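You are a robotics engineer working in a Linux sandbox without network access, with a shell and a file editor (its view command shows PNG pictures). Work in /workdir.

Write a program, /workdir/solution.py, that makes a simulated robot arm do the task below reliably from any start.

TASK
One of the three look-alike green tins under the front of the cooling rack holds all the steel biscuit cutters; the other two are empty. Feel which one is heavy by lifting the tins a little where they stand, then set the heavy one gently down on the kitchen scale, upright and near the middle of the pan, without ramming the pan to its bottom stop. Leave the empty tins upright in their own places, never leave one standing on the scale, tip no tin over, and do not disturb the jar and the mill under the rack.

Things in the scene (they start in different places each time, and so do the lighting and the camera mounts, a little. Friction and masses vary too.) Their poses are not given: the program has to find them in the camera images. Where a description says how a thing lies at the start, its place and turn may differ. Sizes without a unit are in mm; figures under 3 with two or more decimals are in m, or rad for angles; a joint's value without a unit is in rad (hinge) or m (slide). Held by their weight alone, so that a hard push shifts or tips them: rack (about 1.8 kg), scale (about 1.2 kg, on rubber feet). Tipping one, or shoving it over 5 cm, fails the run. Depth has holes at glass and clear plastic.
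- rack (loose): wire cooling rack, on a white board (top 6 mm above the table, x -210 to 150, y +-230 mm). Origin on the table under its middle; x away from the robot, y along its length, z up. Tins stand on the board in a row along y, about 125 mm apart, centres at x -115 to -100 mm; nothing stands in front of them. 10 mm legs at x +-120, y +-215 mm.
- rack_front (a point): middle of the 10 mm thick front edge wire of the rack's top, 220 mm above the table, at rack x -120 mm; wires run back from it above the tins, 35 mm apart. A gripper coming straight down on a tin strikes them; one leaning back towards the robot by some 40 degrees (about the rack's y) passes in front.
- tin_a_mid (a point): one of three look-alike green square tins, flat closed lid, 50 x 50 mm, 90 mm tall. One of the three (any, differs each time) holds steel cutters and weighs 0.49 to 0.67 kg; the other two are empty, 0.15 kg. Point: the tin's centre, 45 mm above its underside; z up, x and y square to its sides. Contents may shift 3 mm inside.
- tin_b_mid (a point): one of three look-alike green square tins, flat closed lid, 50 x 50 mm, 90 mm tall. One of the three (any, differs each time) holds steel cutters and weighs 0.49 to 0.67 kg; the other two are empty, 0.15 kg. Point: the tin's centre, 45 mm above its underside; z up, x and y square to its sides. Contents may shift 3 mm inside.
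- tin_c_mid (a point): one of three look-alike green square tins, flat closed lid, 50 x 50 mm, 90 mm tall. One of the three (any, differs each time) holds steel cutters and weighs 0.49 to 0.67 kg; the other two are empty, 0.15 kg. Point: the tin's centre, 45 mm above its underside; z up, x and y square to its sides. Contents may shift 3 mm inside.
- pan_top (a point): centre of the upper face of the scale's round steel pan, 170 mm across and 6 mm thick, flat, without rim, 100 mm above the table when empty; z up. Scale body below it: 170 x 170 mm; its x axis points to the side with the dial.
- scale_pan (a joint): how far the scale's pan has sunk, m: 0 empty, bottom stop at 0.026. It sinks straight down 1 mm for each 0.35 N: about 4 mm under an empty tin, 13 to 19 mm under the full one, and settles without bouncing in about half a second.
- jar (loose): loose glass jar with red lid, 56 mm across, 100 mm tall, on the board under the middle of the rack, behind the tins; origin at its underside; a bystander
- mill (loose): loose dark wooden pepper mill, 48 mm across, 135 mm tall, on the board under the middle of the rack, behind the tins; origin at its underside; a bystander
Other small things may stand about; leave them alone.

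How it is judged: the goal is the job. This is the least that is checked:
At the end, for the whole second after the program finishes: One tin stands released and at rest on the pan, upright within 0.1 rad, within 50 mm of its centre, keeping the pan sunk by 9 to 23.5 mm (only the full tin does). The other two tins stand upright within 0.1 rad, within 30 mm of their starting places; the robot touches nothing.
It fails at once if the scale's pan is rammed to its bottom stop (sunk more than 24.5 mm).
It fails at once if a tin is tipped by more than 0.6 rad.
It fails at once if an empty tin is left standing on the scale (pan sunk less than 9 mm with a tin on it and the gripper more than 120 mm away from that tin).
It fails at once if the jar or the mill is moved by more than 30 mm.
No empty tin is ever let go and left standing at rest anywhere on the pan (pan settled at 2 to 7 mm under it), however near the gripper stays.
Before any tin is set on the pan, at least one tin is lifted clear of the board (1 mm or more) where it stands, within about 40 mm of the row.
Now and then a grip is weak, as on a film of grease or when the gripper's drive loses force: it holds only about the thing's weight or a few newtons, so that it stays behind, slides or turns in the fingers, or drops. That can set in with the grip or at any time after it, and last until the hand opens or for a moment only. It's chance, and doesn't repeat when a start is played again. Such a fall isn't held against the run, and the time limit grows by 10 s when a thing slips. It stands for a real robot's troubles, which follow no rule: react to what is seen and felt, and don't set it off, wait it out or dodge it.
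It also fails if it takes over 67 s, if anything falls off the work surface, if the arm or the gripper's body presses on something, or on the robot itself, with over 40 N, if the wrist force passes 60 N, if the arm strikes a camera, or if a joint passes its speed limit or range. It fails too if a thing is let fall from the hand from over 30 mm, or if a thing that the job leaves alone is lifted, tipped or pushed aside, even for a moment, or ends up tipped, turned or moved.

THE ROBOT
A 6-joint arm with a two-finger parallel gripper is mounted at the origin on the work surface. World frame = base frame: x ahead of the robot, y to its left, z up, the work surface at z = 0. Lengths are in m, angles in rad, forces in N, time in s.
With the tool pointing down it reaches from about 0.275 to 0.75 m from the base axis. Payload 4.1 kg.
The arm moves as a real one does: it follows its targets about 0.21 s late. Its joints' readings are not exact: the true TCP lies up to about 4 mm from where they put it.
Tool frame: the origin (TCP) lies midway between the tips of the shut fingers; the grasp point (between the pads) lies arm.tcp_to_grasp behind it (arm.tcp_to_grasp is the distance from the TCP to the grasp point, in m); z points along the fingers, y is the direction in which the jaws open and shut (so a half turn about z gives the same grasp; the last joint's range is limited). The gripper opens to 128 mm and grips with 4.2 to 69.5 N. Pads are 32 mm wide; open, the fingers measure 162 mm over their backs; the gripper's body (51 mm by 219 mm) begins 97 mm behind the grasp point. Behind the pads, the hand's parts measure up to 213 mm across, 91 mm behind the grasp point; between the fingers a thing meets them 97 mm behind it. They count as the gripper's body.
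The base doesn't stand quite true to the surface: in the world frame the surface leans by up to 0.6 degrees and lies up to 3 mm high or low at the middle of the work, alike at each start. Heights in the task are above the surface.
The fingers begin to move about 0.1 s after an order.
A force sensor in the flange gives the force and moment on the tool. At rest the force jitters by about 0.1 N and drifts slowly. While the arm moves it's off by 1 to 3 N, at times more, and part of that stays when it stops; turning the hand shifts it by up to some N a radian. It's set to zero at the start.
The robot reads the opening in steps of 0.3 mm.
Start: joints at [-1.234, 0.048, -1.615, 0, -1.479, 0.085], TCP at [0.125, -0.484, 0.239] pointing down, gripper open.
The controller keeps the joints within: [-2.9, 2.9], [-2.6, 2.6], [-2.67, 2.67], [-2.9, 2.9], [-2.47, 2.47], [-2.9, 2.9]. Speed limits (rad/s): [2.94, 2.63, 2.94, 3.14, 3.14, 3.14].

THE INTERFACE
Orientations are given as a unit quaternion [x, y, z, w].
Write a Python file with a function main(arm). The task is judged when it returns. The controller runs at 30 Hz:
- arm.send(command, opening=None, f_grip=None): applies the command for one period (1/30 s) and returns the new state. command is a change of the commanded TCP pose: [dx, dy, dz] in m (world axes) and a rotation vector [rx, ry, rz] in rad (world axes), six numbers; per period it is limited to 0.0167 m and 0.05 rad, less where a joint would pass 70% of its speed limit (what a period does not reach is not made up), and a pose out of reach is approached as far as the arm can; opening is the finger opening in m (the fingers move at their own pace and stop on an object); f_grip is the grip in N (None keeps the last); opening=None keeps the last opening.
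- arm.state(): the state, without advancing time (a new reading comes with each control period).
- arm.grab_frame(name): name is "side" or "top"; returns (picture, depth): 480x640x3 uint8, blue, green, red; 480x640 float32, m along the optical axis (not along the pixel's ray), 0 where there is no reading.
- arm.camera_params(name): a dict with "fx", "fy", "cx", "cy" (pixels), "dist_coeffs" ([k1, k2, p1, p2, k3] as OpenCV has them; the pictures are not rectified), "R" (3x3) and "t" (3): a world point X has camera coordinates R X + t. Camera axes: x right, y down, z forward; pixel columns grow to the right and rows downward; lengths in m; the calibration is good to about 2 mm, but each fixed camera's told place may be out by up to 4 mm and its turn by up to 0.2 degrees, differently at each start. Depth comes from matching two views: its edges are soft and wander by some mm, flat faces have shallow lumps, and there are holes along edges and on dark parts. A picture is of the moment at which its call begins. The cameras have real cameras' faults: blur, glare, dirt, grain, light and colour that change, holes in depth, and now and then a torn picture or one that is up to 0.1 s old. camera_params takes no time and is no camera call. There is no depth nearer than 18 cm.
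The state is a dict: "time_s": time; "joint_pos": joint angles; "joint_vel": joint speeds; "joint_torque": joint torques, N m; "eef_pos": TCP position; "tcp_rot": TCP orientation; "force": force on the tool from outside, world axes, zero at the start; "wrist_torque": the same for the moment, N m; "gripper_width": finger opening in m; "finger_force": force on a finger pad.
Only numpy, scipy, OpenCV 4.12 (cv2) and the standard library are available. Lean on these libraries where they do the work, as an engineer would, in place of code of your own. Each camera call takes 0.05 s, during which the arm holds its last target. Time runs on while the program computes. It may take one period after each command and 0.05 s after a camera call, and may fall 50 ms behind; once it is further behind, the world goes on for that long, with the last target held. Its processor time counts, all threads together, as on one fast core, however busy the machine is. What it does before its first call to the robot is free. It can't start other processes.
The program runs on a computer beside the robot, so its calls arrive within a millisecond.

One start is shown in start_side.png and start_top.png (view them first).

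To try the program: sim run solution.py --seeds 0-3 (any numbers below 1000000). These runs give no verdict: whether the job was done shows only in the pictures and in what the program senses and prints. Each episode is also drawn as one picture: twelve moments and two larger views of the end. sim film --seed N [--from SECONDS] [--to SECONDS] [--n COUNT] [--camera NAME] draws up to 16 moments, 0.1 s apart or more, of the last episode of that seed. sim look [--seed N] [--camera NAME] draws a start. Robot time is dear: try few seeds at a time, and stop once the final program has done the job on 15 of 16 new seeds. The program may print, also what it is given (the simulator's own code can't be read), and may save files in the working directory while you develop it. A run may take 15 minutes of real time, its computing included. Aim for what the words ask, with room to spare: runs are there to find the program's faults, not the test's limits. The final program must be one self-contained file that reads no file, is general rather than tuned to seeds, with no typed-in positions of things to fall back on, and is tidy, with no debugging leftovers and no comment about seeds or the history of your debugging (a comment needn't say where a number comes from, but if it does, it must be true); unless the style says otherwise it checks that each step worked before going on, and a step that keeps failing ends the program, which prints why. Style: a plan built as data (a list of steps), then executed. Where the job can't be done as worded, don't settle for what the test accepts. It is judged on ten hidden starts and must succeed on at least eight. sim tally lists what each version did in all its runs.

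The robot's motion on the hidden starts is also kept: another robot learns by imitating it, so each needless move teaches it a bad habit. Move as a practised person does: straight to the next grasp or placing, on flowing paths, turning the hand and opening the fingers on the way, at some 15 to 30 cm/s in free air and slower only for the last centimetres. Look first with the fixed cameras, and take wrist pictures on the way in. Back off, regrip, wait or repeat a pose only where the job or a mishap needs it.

View /workdir/start_side.png

View /workdir/start_top.png

```bash
cd /workdir; ls -la; sim --help; sim run --help; sim film --help; sim look --help; nproc; python3 -c "import cv2,scipy,numpy;print(cv2.__version__,scipy.__version__,numpy.__version__)"; pip list 2>/dev/null
```

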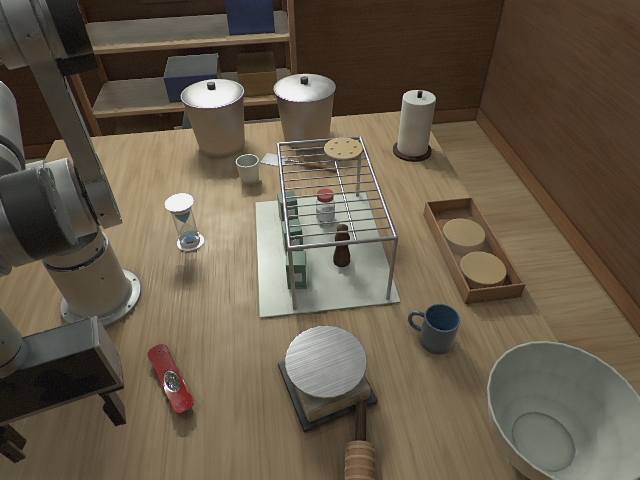

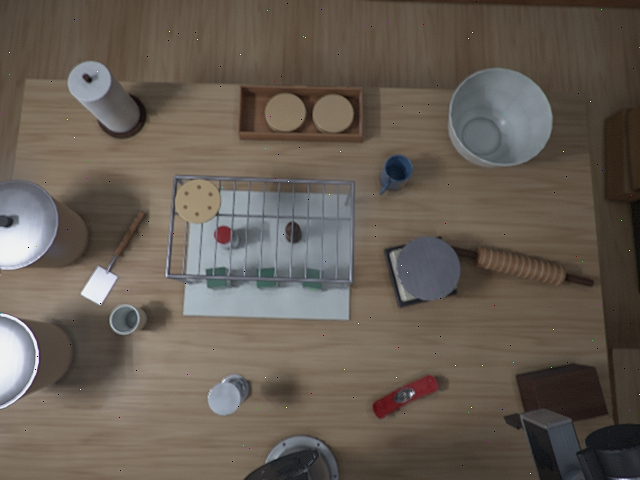

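```text
total 808
drwxr-xr-x  3 agent agent   4096 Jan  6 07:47 .
drwxr-xr-x 23 root  root    4096 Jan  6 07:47 ..
drwxr-xr-x  2 agent agent   4096 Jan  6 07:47 pics
-rw-r--r--  1 agent agent 433509 Jan  1  1970 start_side.png
-rw-r--r--  1 agent agent 378995 Jan  1  1970 start_top.png
usage: sim [-h] {run,look,film,tally} ...

positional arguments:
  {run,look,film,tally}

options:
  -h, --help            show this help message and exit
usage: sim run [-h] [--seeds SEEDS] [--film] program

positional arguments:
  program

options:
  -h, --help     show this help message and exit
  --seeds SEEDS
  --film
usage: sim film [-h] [--seed SEED] [--from START] [--to STOP] [--n N]
                [--camera CAMERA]

options:
  -h, --help       show this help message and exit
  --seed SEED
  --from START
  --to STOP
  --n N
  --camera CAMERA
usage: sim look [-h] [--seed SEED] [--camera CAMERA]

options:
  -h, --help       show this help message and exit
  --seed SEED
  --camera CAMERA
4
4.12.0 1.16.1 2.3.5
```

```bash
cd /workdir; for s in 1 2 3 4 5 6 7 8; do sim look --seed $s; done; ls pics; sim tally
```

```text
picture: /workdir/pics/look_1.png
picture: /workdir/pics/look_2.png
picture: /workdir/pics/look_3.png
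picture: /workdir/pics/look_4.png
picture: /workdir/pics/look_5.png
picture: /workdir/pics/look_6.png
picture: /workdir/pics/look_7.png
picture: /workdir/pics/look_8.png
look_1.png
look_2.png
look_3.png
look_4.png
look_5.png
look_6.png
look_7.png
look_8.png
no runs yet
```

```bash
cd /workdir; python3 -c "
import cv2,numpy as np
im=[cv2.imread(f'pics/look_{i}.png') for i in range(1,9)]
print(im[0].shape)
cv2.imwrite('m1.png',np.vstack(im[:4]) if im[0].shape[1]>700 else np.vstack([np.hstack(im[0:2]),np.hstack(im[2:4])]))
cv2.imwrite('m2.png',np.vstack(im[4:]) if im[0].shape[1]>700 else np.vstack([np.hstack(im[4:6]),np.hstack(im[6:8])]))
"
```

View /workdir/m1.png

View /workdir/m2.png

```text
(480, 640, 3)
```

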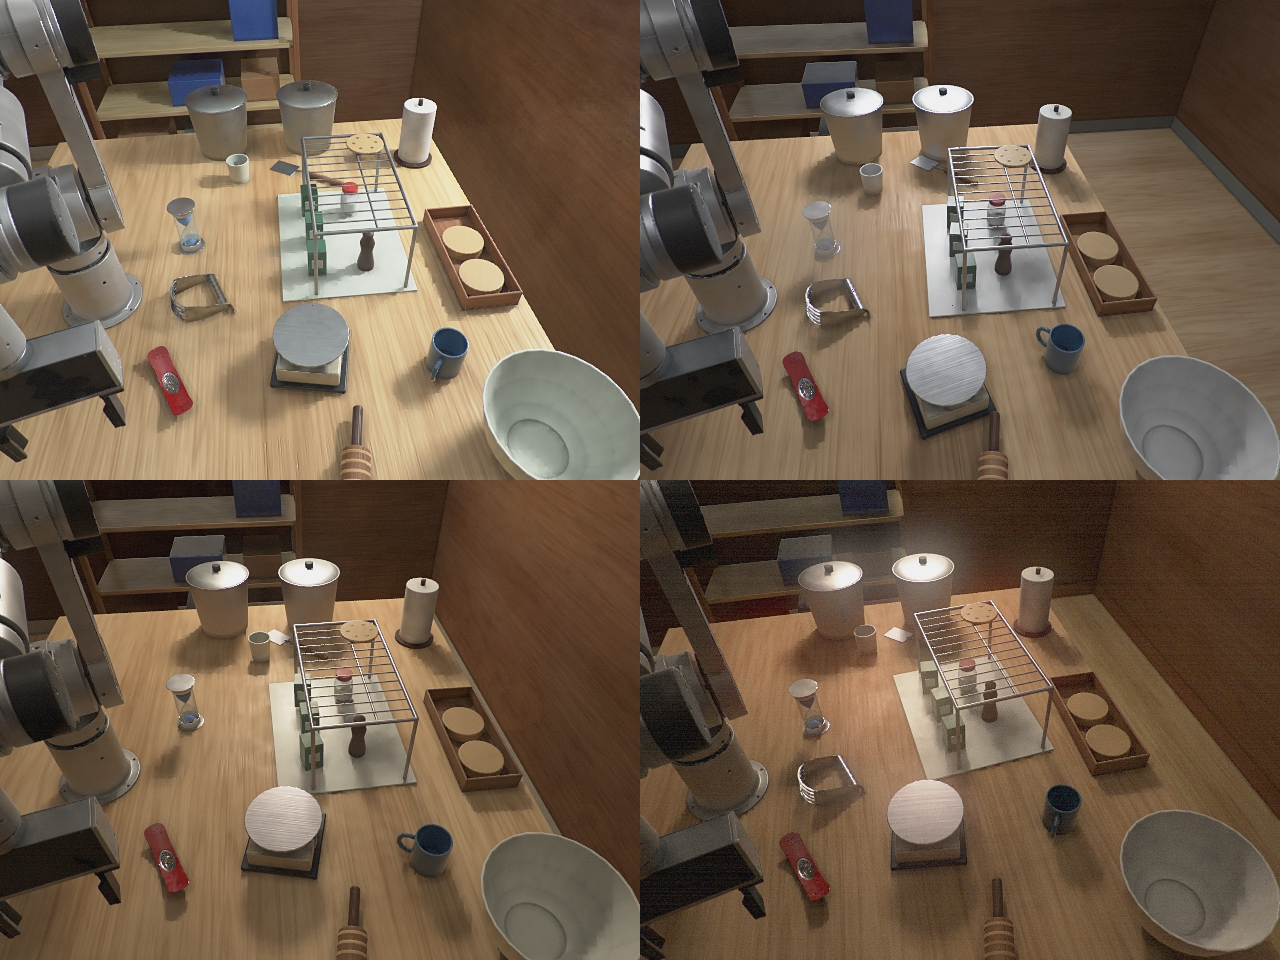

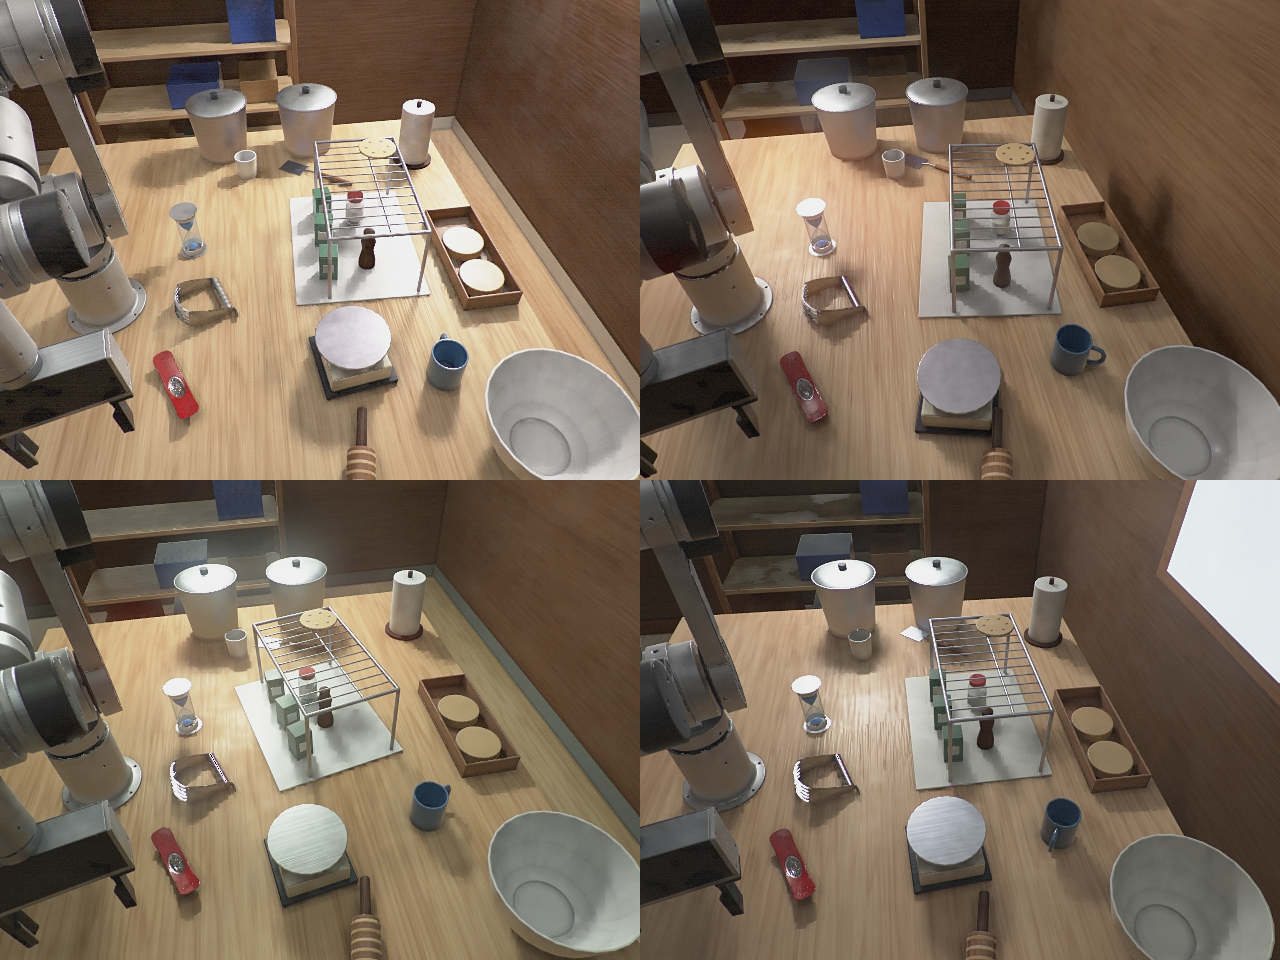

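```bash
cd /workdir; mkdir -p data; cat > rec.py <<'E'
import numpy as np, pickle, time, os
def main(arm):
    d={'state':arm.state(),'g':arm.tcp_to_grasp}
    for n in ('top','side'):
        d[n+'_p']=arm.camera_params(n)
        d[n]=[arm.grab_frame(n) for _ in range(4)]
    name='data/%d_%d.pkl'%(time.time_ns(),os.getpid())
    pickle.dump(d,open(name,'wb'))
    print(name, arm.tcp_to_grasp, d['state'], d['top_p'], d['side_p'])
E
time sim run rec.py --seeds 0-0; ls data
```

```text
seed 0: ran (1.7 s)
  peaks (forces smoothed over 0.04 s; joint_speed as a share of its limit): {'wrist_N': 0.04, 'joint_speed': 0.0}
  printed:
    data/1799221747321221706_1373.pkl 0.0115 {'time_s': 0.0, 'joint_pos': array([-1.23410431e+00,  4.85762762e-02, -1.61560301e+00,  7.94552756e-05,
           -1.47893468e+00,  8.48966533e-02]), 'joint_vel': array([ 0.00113922, -0.00064615, -0.00209555, -0.00094315, -0.00206577,
           -0.00028969]), 'joint_torque': array([ 1.73143012e-01, -3.30429375e+01,  3.01869977e+01, -1.37674986e+00,
           -3.65634384e-02,  1.97154203e-03]), 'eef_pos': array([ 0.12439866, -0.48371245,  0.23777831]), 'tcp_rot': array([ 7.90295915e-01, -6.12724887e-01, -6.17000979e-04, -4.46623014e-04]), 'force': array([0., 0., 0.]), 'wrist_torque': array([-4.98277499e-05, -7.01092360e-04,  4.24098060e-04]), 'finger_force': 0.0, 'gripper_width': 0.12864} {'fx': 459.1333333333333, 'fy': 459.1333333333333, 'cx': 319.5, 'cy': 239.5, 'dist_coeffs': array([-0.,  0.,  0.,  0.,  0.]), 'R': array([[ 0.01233485, -0.99988865,  0.00839822],
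           [-0.98409773, -0.01362758, -0.17710433],
           [ 0.17719905, -0.00608012, -0.98415625]]), 't': array([-0.03433478,  0.61176709,  1.19552752])} {'fx': 462.02, 'fy': 462.15999999999997, 'cx': 323.15333333333336, 'cy': 241.62666666666667, 'dist_coeffs': array([ 5.900e-03, -4.444e-02, -1.500e-04, -7.000e-05,  3.001e-02]), 'R': array([[ 0.98443197, -0.17551988, -0.00929914],
           [-0.12927632, -0.68719265, -0.71488034],
           [ 0.11908541,  0.70495321, -0.69918498]]), 't': array([-0.59308422,  0.16364018,  1.20906141])}
1 run
1799221747321221706_1373.pkl

real	0m5.349s
user	0m0.028s
sys	0m0.000s
```

```bash
cd /workdir; rm data/*; sed -i 's/    print(name.*/    print(name)/' rec.py; for s in $(seq 0 23); do sim run rec.py --seeds $s-$s >/dev/null; mv data/1*_*.pkl data/s$s.pkl; done; ls data
cat > viz.py <<'E'
import pickle,cv2,numpy as np
def load(s): return pickle.load(open(f'data/s{s}.pkl','rb'))
def cloud(depth,p):
    K=np.array([[p['fx'],0,p['cx']],[0,p['fy'],p['cy']],[0,0,1]])
    u,v=np.meshgrid(np.arange(640.),np.arange(480.))
    n=cv2.undistortPoints(np.stack([u,v],-1).reshape(-1,1,2),K,np.array(p['dist_coeffs'])).reshape(480,640,2)
    r=np.dstack([n,np.ones((480,640))])
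    return (r*depth[...,None]-p['t'])@p['R']
E
python3 -c "
from viz import *
rows=[]
for s in (0,4,7):
    d=load(s)
    row=[]
    im,dp=d['top'][0]
    X=cloud(dp,d['top_p'])
    h=cv2.applyColorMap(np.clip(X[...,2]/0.25*255,0,255).astype('u1'),cv2.COLORMAP_TURBO);h[dp==0]=0
    rows.append(np.hstack([cv2.resize(a[130:350,130:500],None,fx=2.4,fy=2.4,interpolation=cv2.INTER_NEAREST) for a in (im,h)]))
cv2.imwrite('m1.png',np.vstack(rows))
rows=[]
for s in (0,4,7):
    d=load(s)
    im,dp=d['side'][0]
    X=cloud(dp,d['side_p'])
    h=cv2.applyColorMap(np.clip(X[...,2]/0.25*255,0,255).astype('u1'),cv2.COLORMAP_TURBO);h[dp==0]=0
    rows.append(np.vstack([cv2.resize(a[120:420,210:440],None,fx=2.6,fy=2.6,interpolation=cv2.INTER_NEAREST) for a in (im,h)]))
cv2.imwrite('m2.png',np.hstack(rows))
"
```

View /workdir/m1.png

View /workdir/m2.png

```text
s0.pkl
s1.pkl
s10.pkl
s11.pkl
s12.pkl
s13.pkl
s14.pkl
s15.pkl
s16.pkl
s17.pkl
s18.pkl
s19.pkl
s2.pkl
s20.pkl
s21.pkl
s22.pkl
s23.pkl
s3.pkl
s4.pkl
s5.pkl
s6.pkl
s7.pkl
s8.pkl
s9.pkl
```

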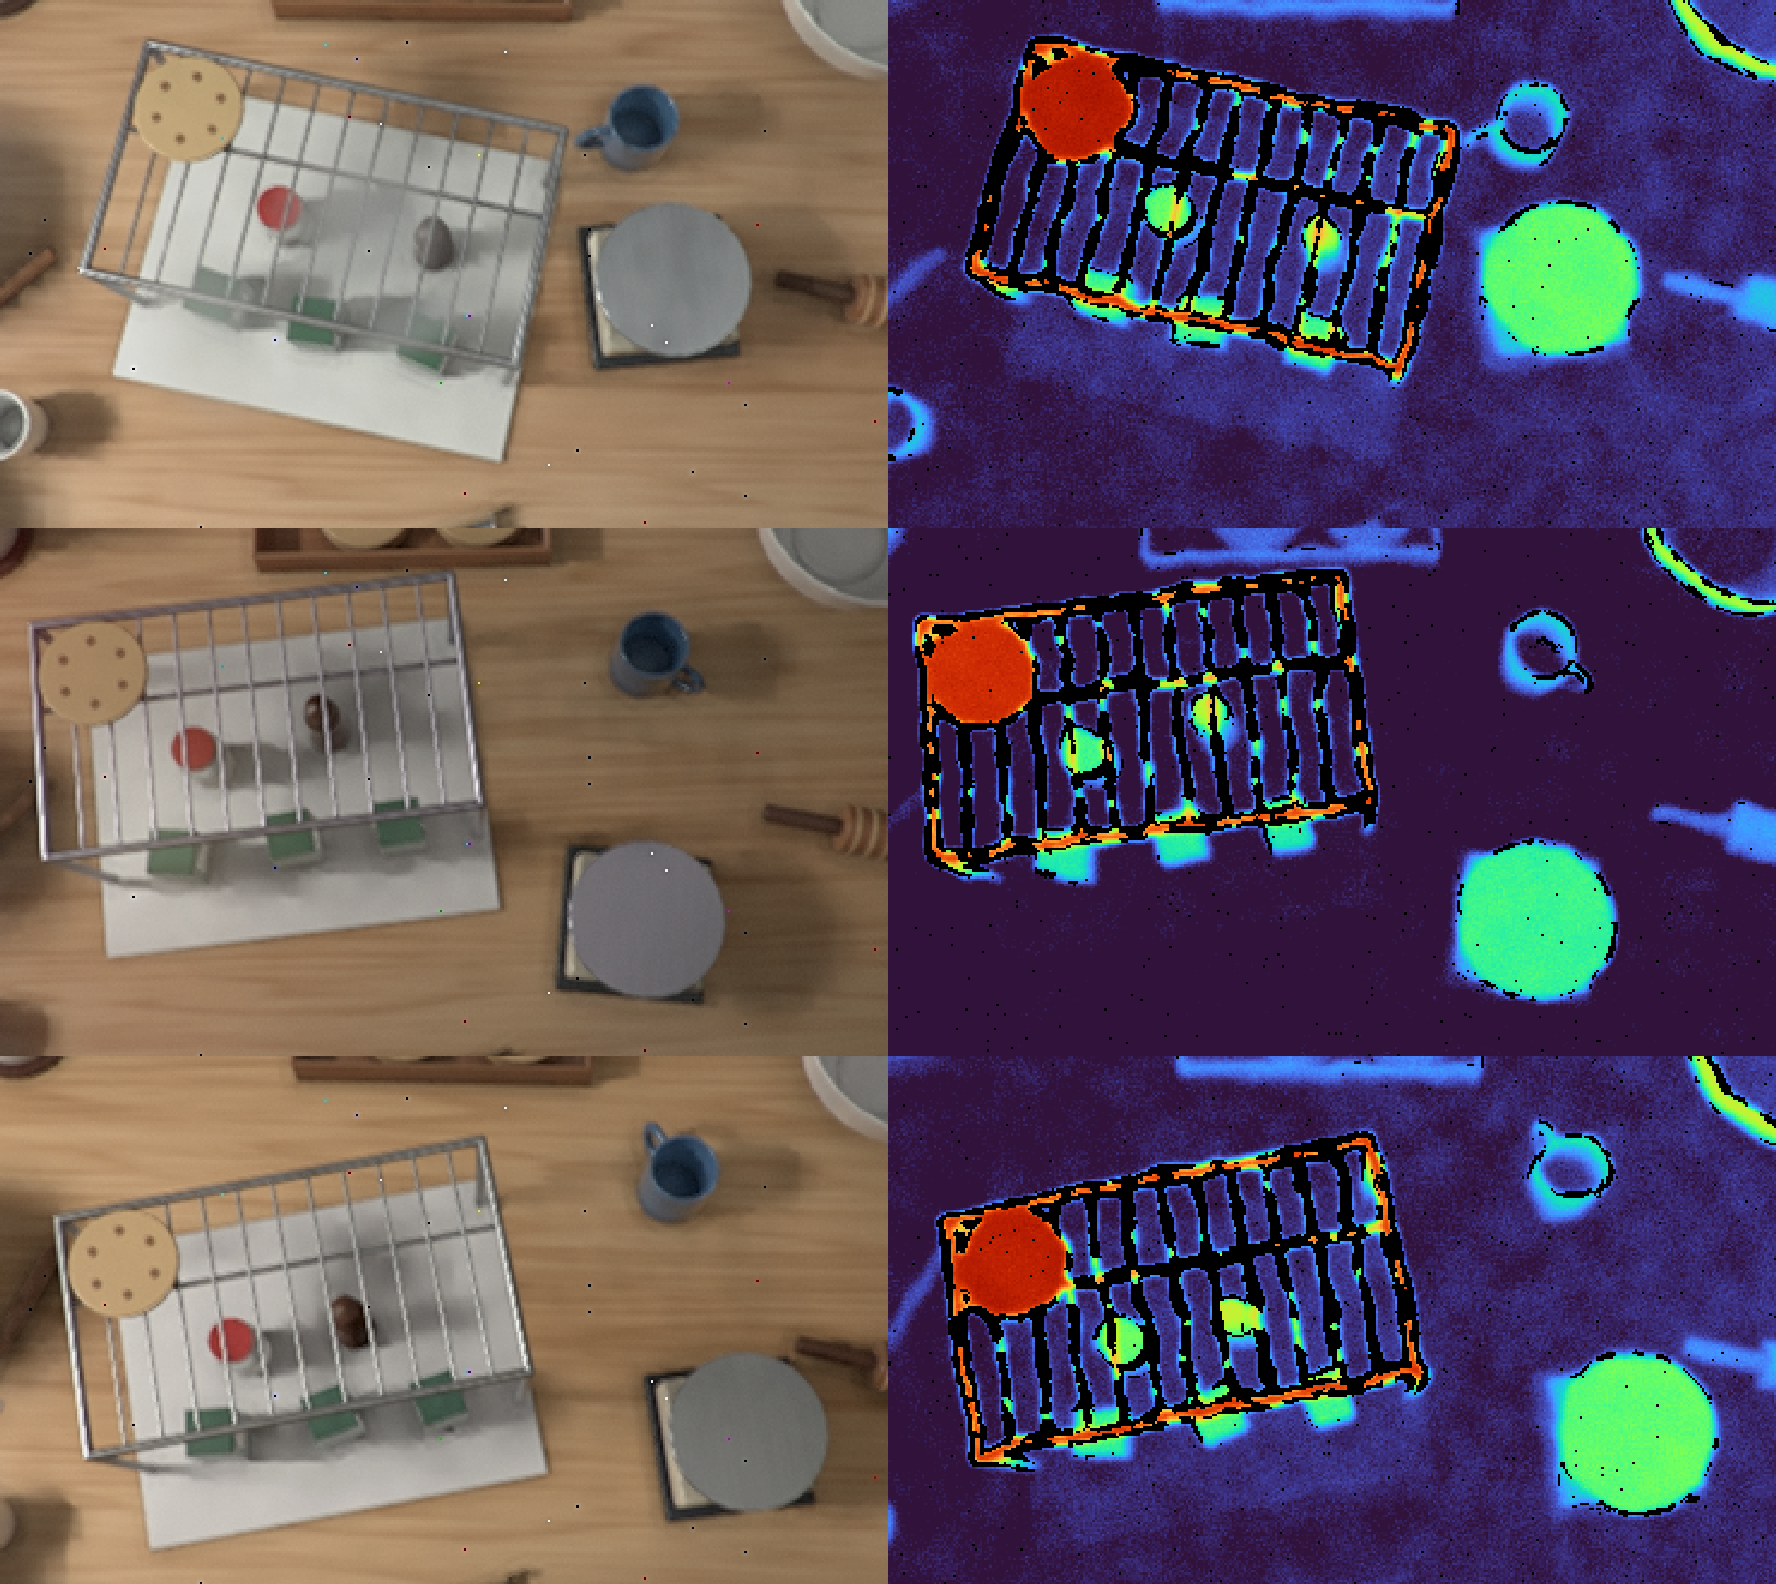

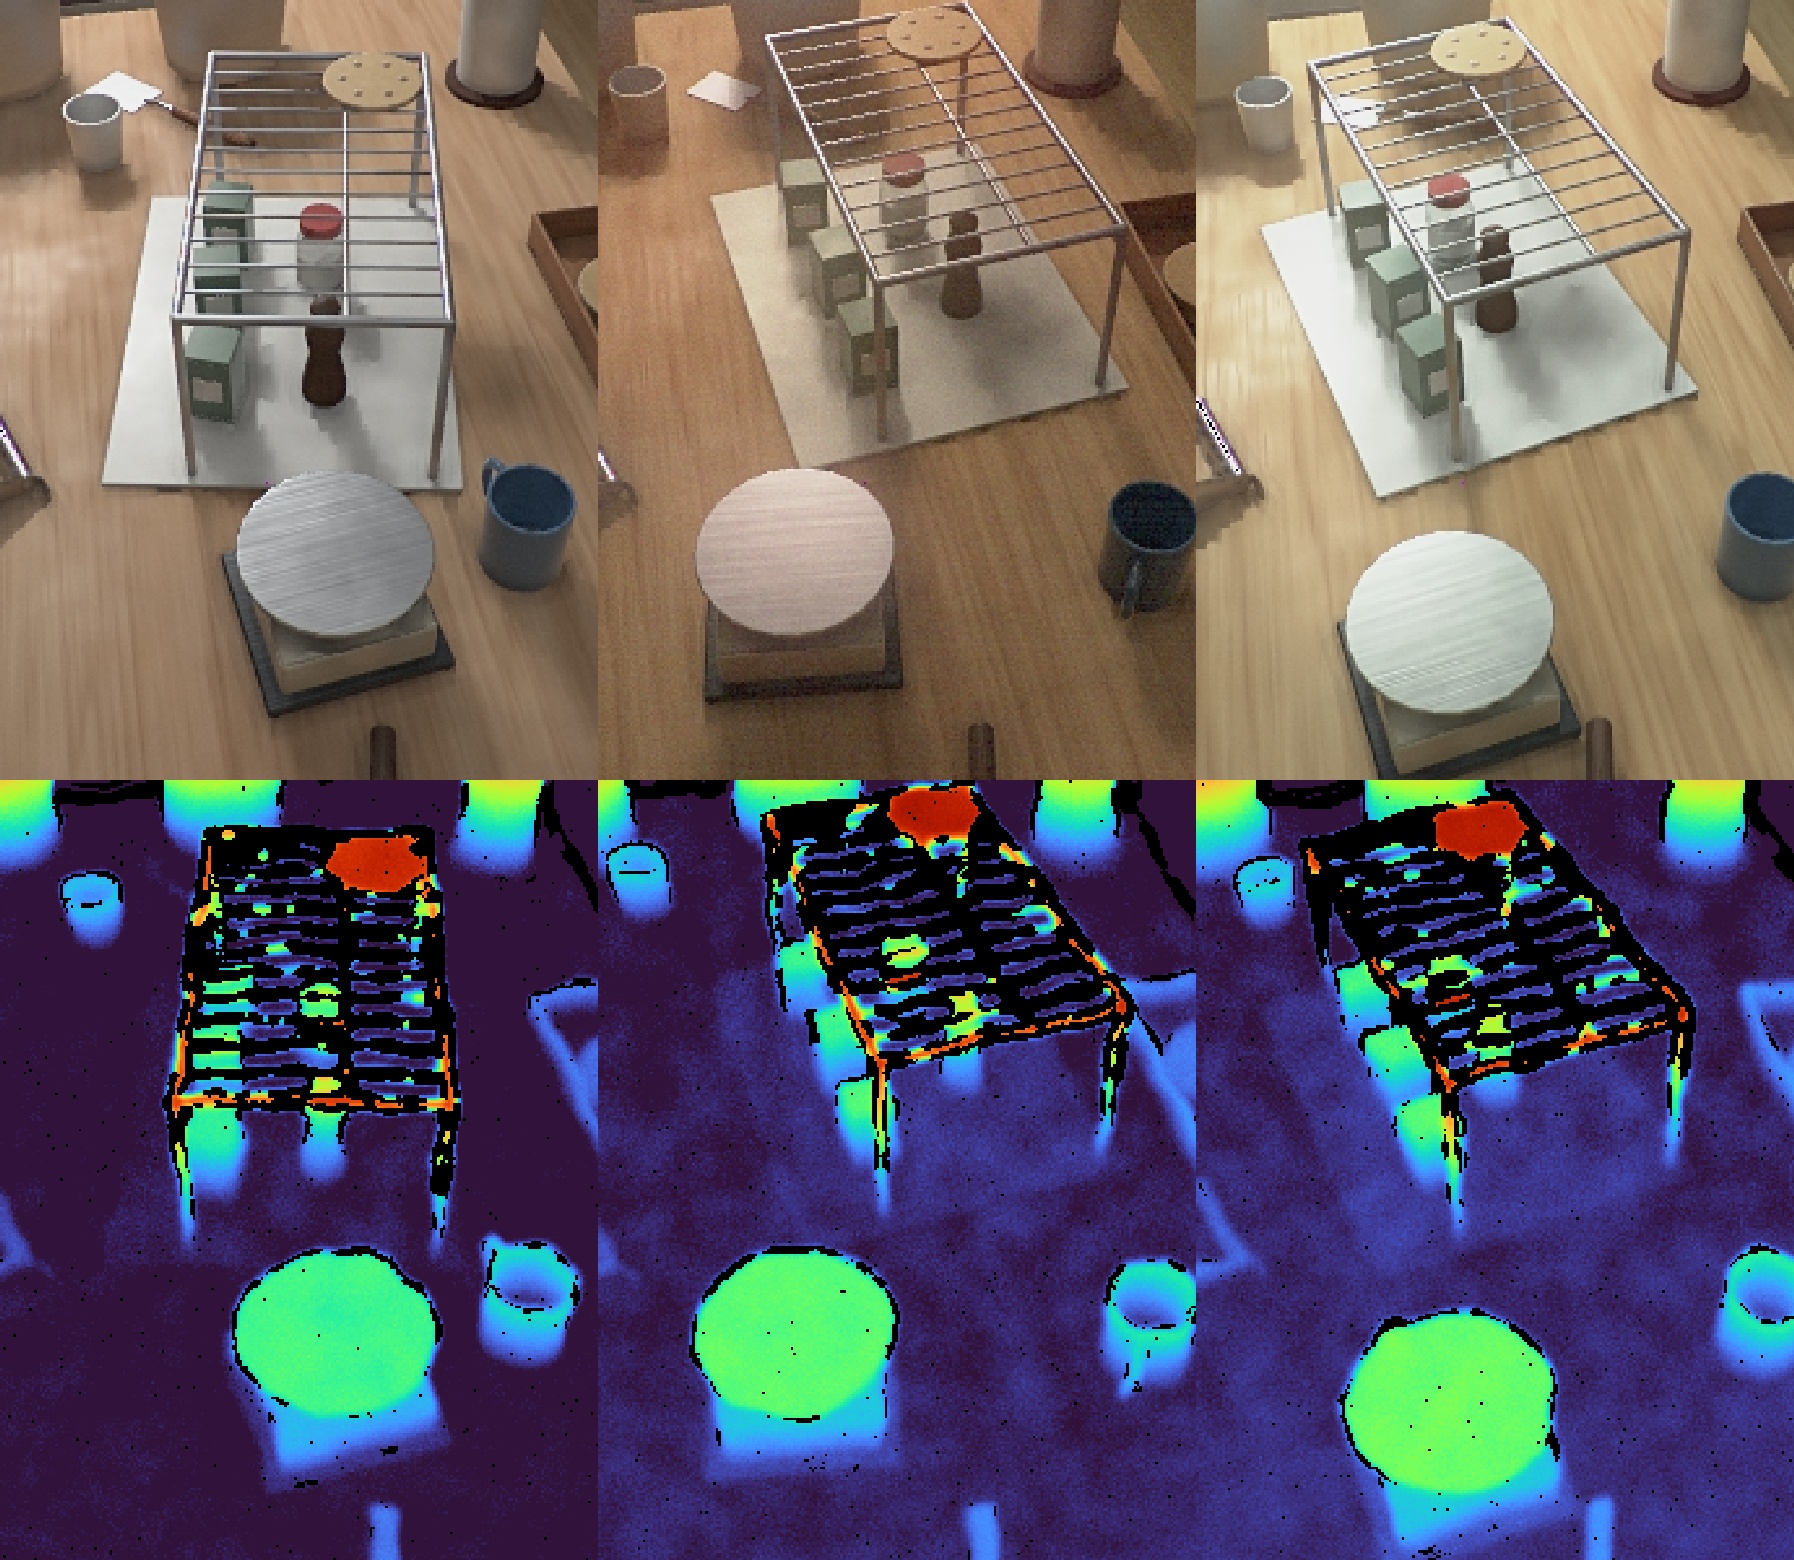

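```bash
cd /workdir; cat > t1.py <<'E'
from viz import *
for s in range(24):
    d=load(s); out=f'{s:2d} '
    for n in ('top','side'):
        p=d[n+'_p']
        dp=np.median([f[1] for f in d[n]],0)
        X=cloud(dp,p)
        m=(dp>0)&(abs(X[...,2])<0.035)&(X[...,0]>0.15)&(X[...,0]<0.9)&(abs(X[...,1])<0.6)
        P=X[m]; w=np.ones(len(P),bool)
        A=np.c_[np.ones(len(P)),P[:,0]-0.5,P[:,1]]
        for th in (0.015,0.008,0.005,0.004,0.004):
            c=np.linalg.lstsq(A[w],P[w,2],rcond=None)[0]; w=abs(A@c-P[:,2])<th
        C=-p['t']@p['R']
        out+=f'{n} {np.round(c*1000,1)} sd {np.std((A@c-P[:,2])[w])*1000:.1f} C {C.round(3)} | '
    print(out)
E
python3 t1.py
```

```text
 0 top [ 4.5 -2.5 -8.2] sd 1.8 C [ 0.391 -0.019  1.285] | side [-2.5 -3.  -5. ] sd 1.7 C [ 0.461 -0.844  0.957] | 
 1 top [ 4.6  0.1 -4.3] sd 1.8 C [3.920e-01 1.000e-03 1.269e+00] | side [ 6.5 -1.  -6.3] sd 1.7 C [ 0.477 -0.846  0.952] | 
 2 top [ 1.2  0.1 -6.5] sd 1.9 C [ 0.388 -0.027  1.268] | side [ 5.2  4.2 -5.8] sd 1.8 C [ 0.462 -0.837  0.96 ] | 
 3 top [  8.   -1.6 -10.7] sd 1.8 C [ 0.418 -0.03   1.301] | side [-4.   0.9 -8.3] sd 1.7 C [ 0.478 -0.835  0.949] | 
 4 top [-5.7 -0.2 -5.9] sd 1.9 C [ 0.409 -0.028  1.293] | side [ 4.2 -0.8 -5.5] sd 1.7 C [ 0.454 -0.834  0.95 ] | 
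 5 top [ 0.4  1.  -6.7] sd 1.9 C [ 0.395 -0.019  1.3  ] | side [10.7  2.5 -4.4] sd 1.8 C [ 0.469 -0.846  0.97 ] | 
 6 top [ 6.5  1.4 -9.1] sd 1.8 C [ 0.388 -0.015  1.266] | side [ 4.4  3.3 -7. ] sd 1.8 C [ 0.463 -0.822  0.942] | 
 7 top [ 3.9  0.9 -7.9] sd 1.9 C [ 0.378 -0.019  1.277] | side [ 7.2 -0.3 -6. ] sd 1.7 C [ 0.454 -0.851  0.95 ] | 
 8 top [ 4.2 -0.9 -8.3] sd 1.9 C [ 0.391 -0.004  1.301] | side [ 2.2 -0.8 -7.9] sd 1.7 C [ 0.486 -0.825  0.95 ] | 
 9 top [ 1.1 -0.1 -8.4] sd 1.9 C [ 0.405 -0.025  1.285] | side [ 3.1 -2.3 -3.8] sd 1.7 C [ 0.454 -0.824  0.956] | 
10 top [ 4.6 -2.4 -3.5] sd 1.9 C [ 0.388 -0.025  1.289] | side [ 4.2  0.2 -4.3] sd 1.7 C [ 0.472 -0.822  0.948] | 
11 top [ 8.  -2.1 -7. ] sd 1.9 C [ 0.404 -0.017  1.302] | side [ 6.4  1.5 -4.8] sd 1.8 C [ 0.477 -0.858  0.959] | 
12 top [ 5.2  1.  -5.5] sd 1.8 C [ 0.401 -0.005  1.274] | side [-1.4  1.1 -6.6] sd 1.8 C [ 0.48  -0.825  0.969] | 
13 top [ 6.7  3.2 -5.6] sd 1.8 C [ 0.416 -0.009  1.296] | side [ 6.3 -3.9 -5.9] sd 1.7 C [ 0.484 -0.843  0.961] | 
14 top [-1.8  1.  -7.6] sd 1.8 C [ 0.421 -0.006  1.277] | side [ 1.4  3.1 -5.4] sd 1.8 C [ 0.455 -0.853  0.965] | 
15 top [ 7.5 -1.2 -6.7] sd 1.9 C [ 0.42  -0.03   1.294] | side [ 0.5 -1.  -6.2] sd 1.8 C [ 0.481 -0.842  0.952] | 
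16 top [  1.3  -0.2 -10.2] sd 1.8 C [ 0.38  -0.019  1.266] | side [ 2.8  2.6 -5.7] sd 1.7 C [ 0.457 -0.823  0.936] | 
17 top [ 2.1 -2.7 -6.3] sd 1.8 C [0.397 0.009 1.297] | side [ 2.3 -0.  -6.4] sd 1.8 C [ 0.482 -0.84   0.937] | 
18 top [-2.7 -0.5 -7. ] sd 1.8 C [ 0.422 -0.013  1.288] | side [ 2.5  0.2 -4.7] sd 1.7 C [ 0.464 -0.839  0.936] | 
19 top [-4.6  0.6 -5.7] sd 1.9 C [ 0.412 -0.018  1.292] | side [ 1.2  1.2 -6.7] sd 1.8 C [ 0.469 -0.846  0.954] | 
20 top [ 3.2 -1.6 -9.8] sd 1.9 C [ 0.391 -0.002  1.308] | side [-0.9  1.6 -6.8] sd 1.7 C [ 0.469 -0.851  0.933] | 
21 top [ 6.4  3.5 -4.5] sd 1.9 C [ 0.418 -0.006  1.305] | side [ 2.  -2.  -5.8] sd 1.7 C [ 0.462 -0.829  0.929] | 
22 top [ 5.7 -0.1 -6.3] sd 1.8 C [ 0.388 -0.027  1.28 ] | side [10.8 -0.2 -4.6] sd 1.8 C [ 0.464 -0.842  0.949] | 
23 top [ 3.9  0.6 -5.7] sd 1.8 C [ 0.399 -0.034  1.272] | side [ 2.6 -1.3 -5.1] sd 1.7 C [ 0.489 -0.851  0.948] |
```

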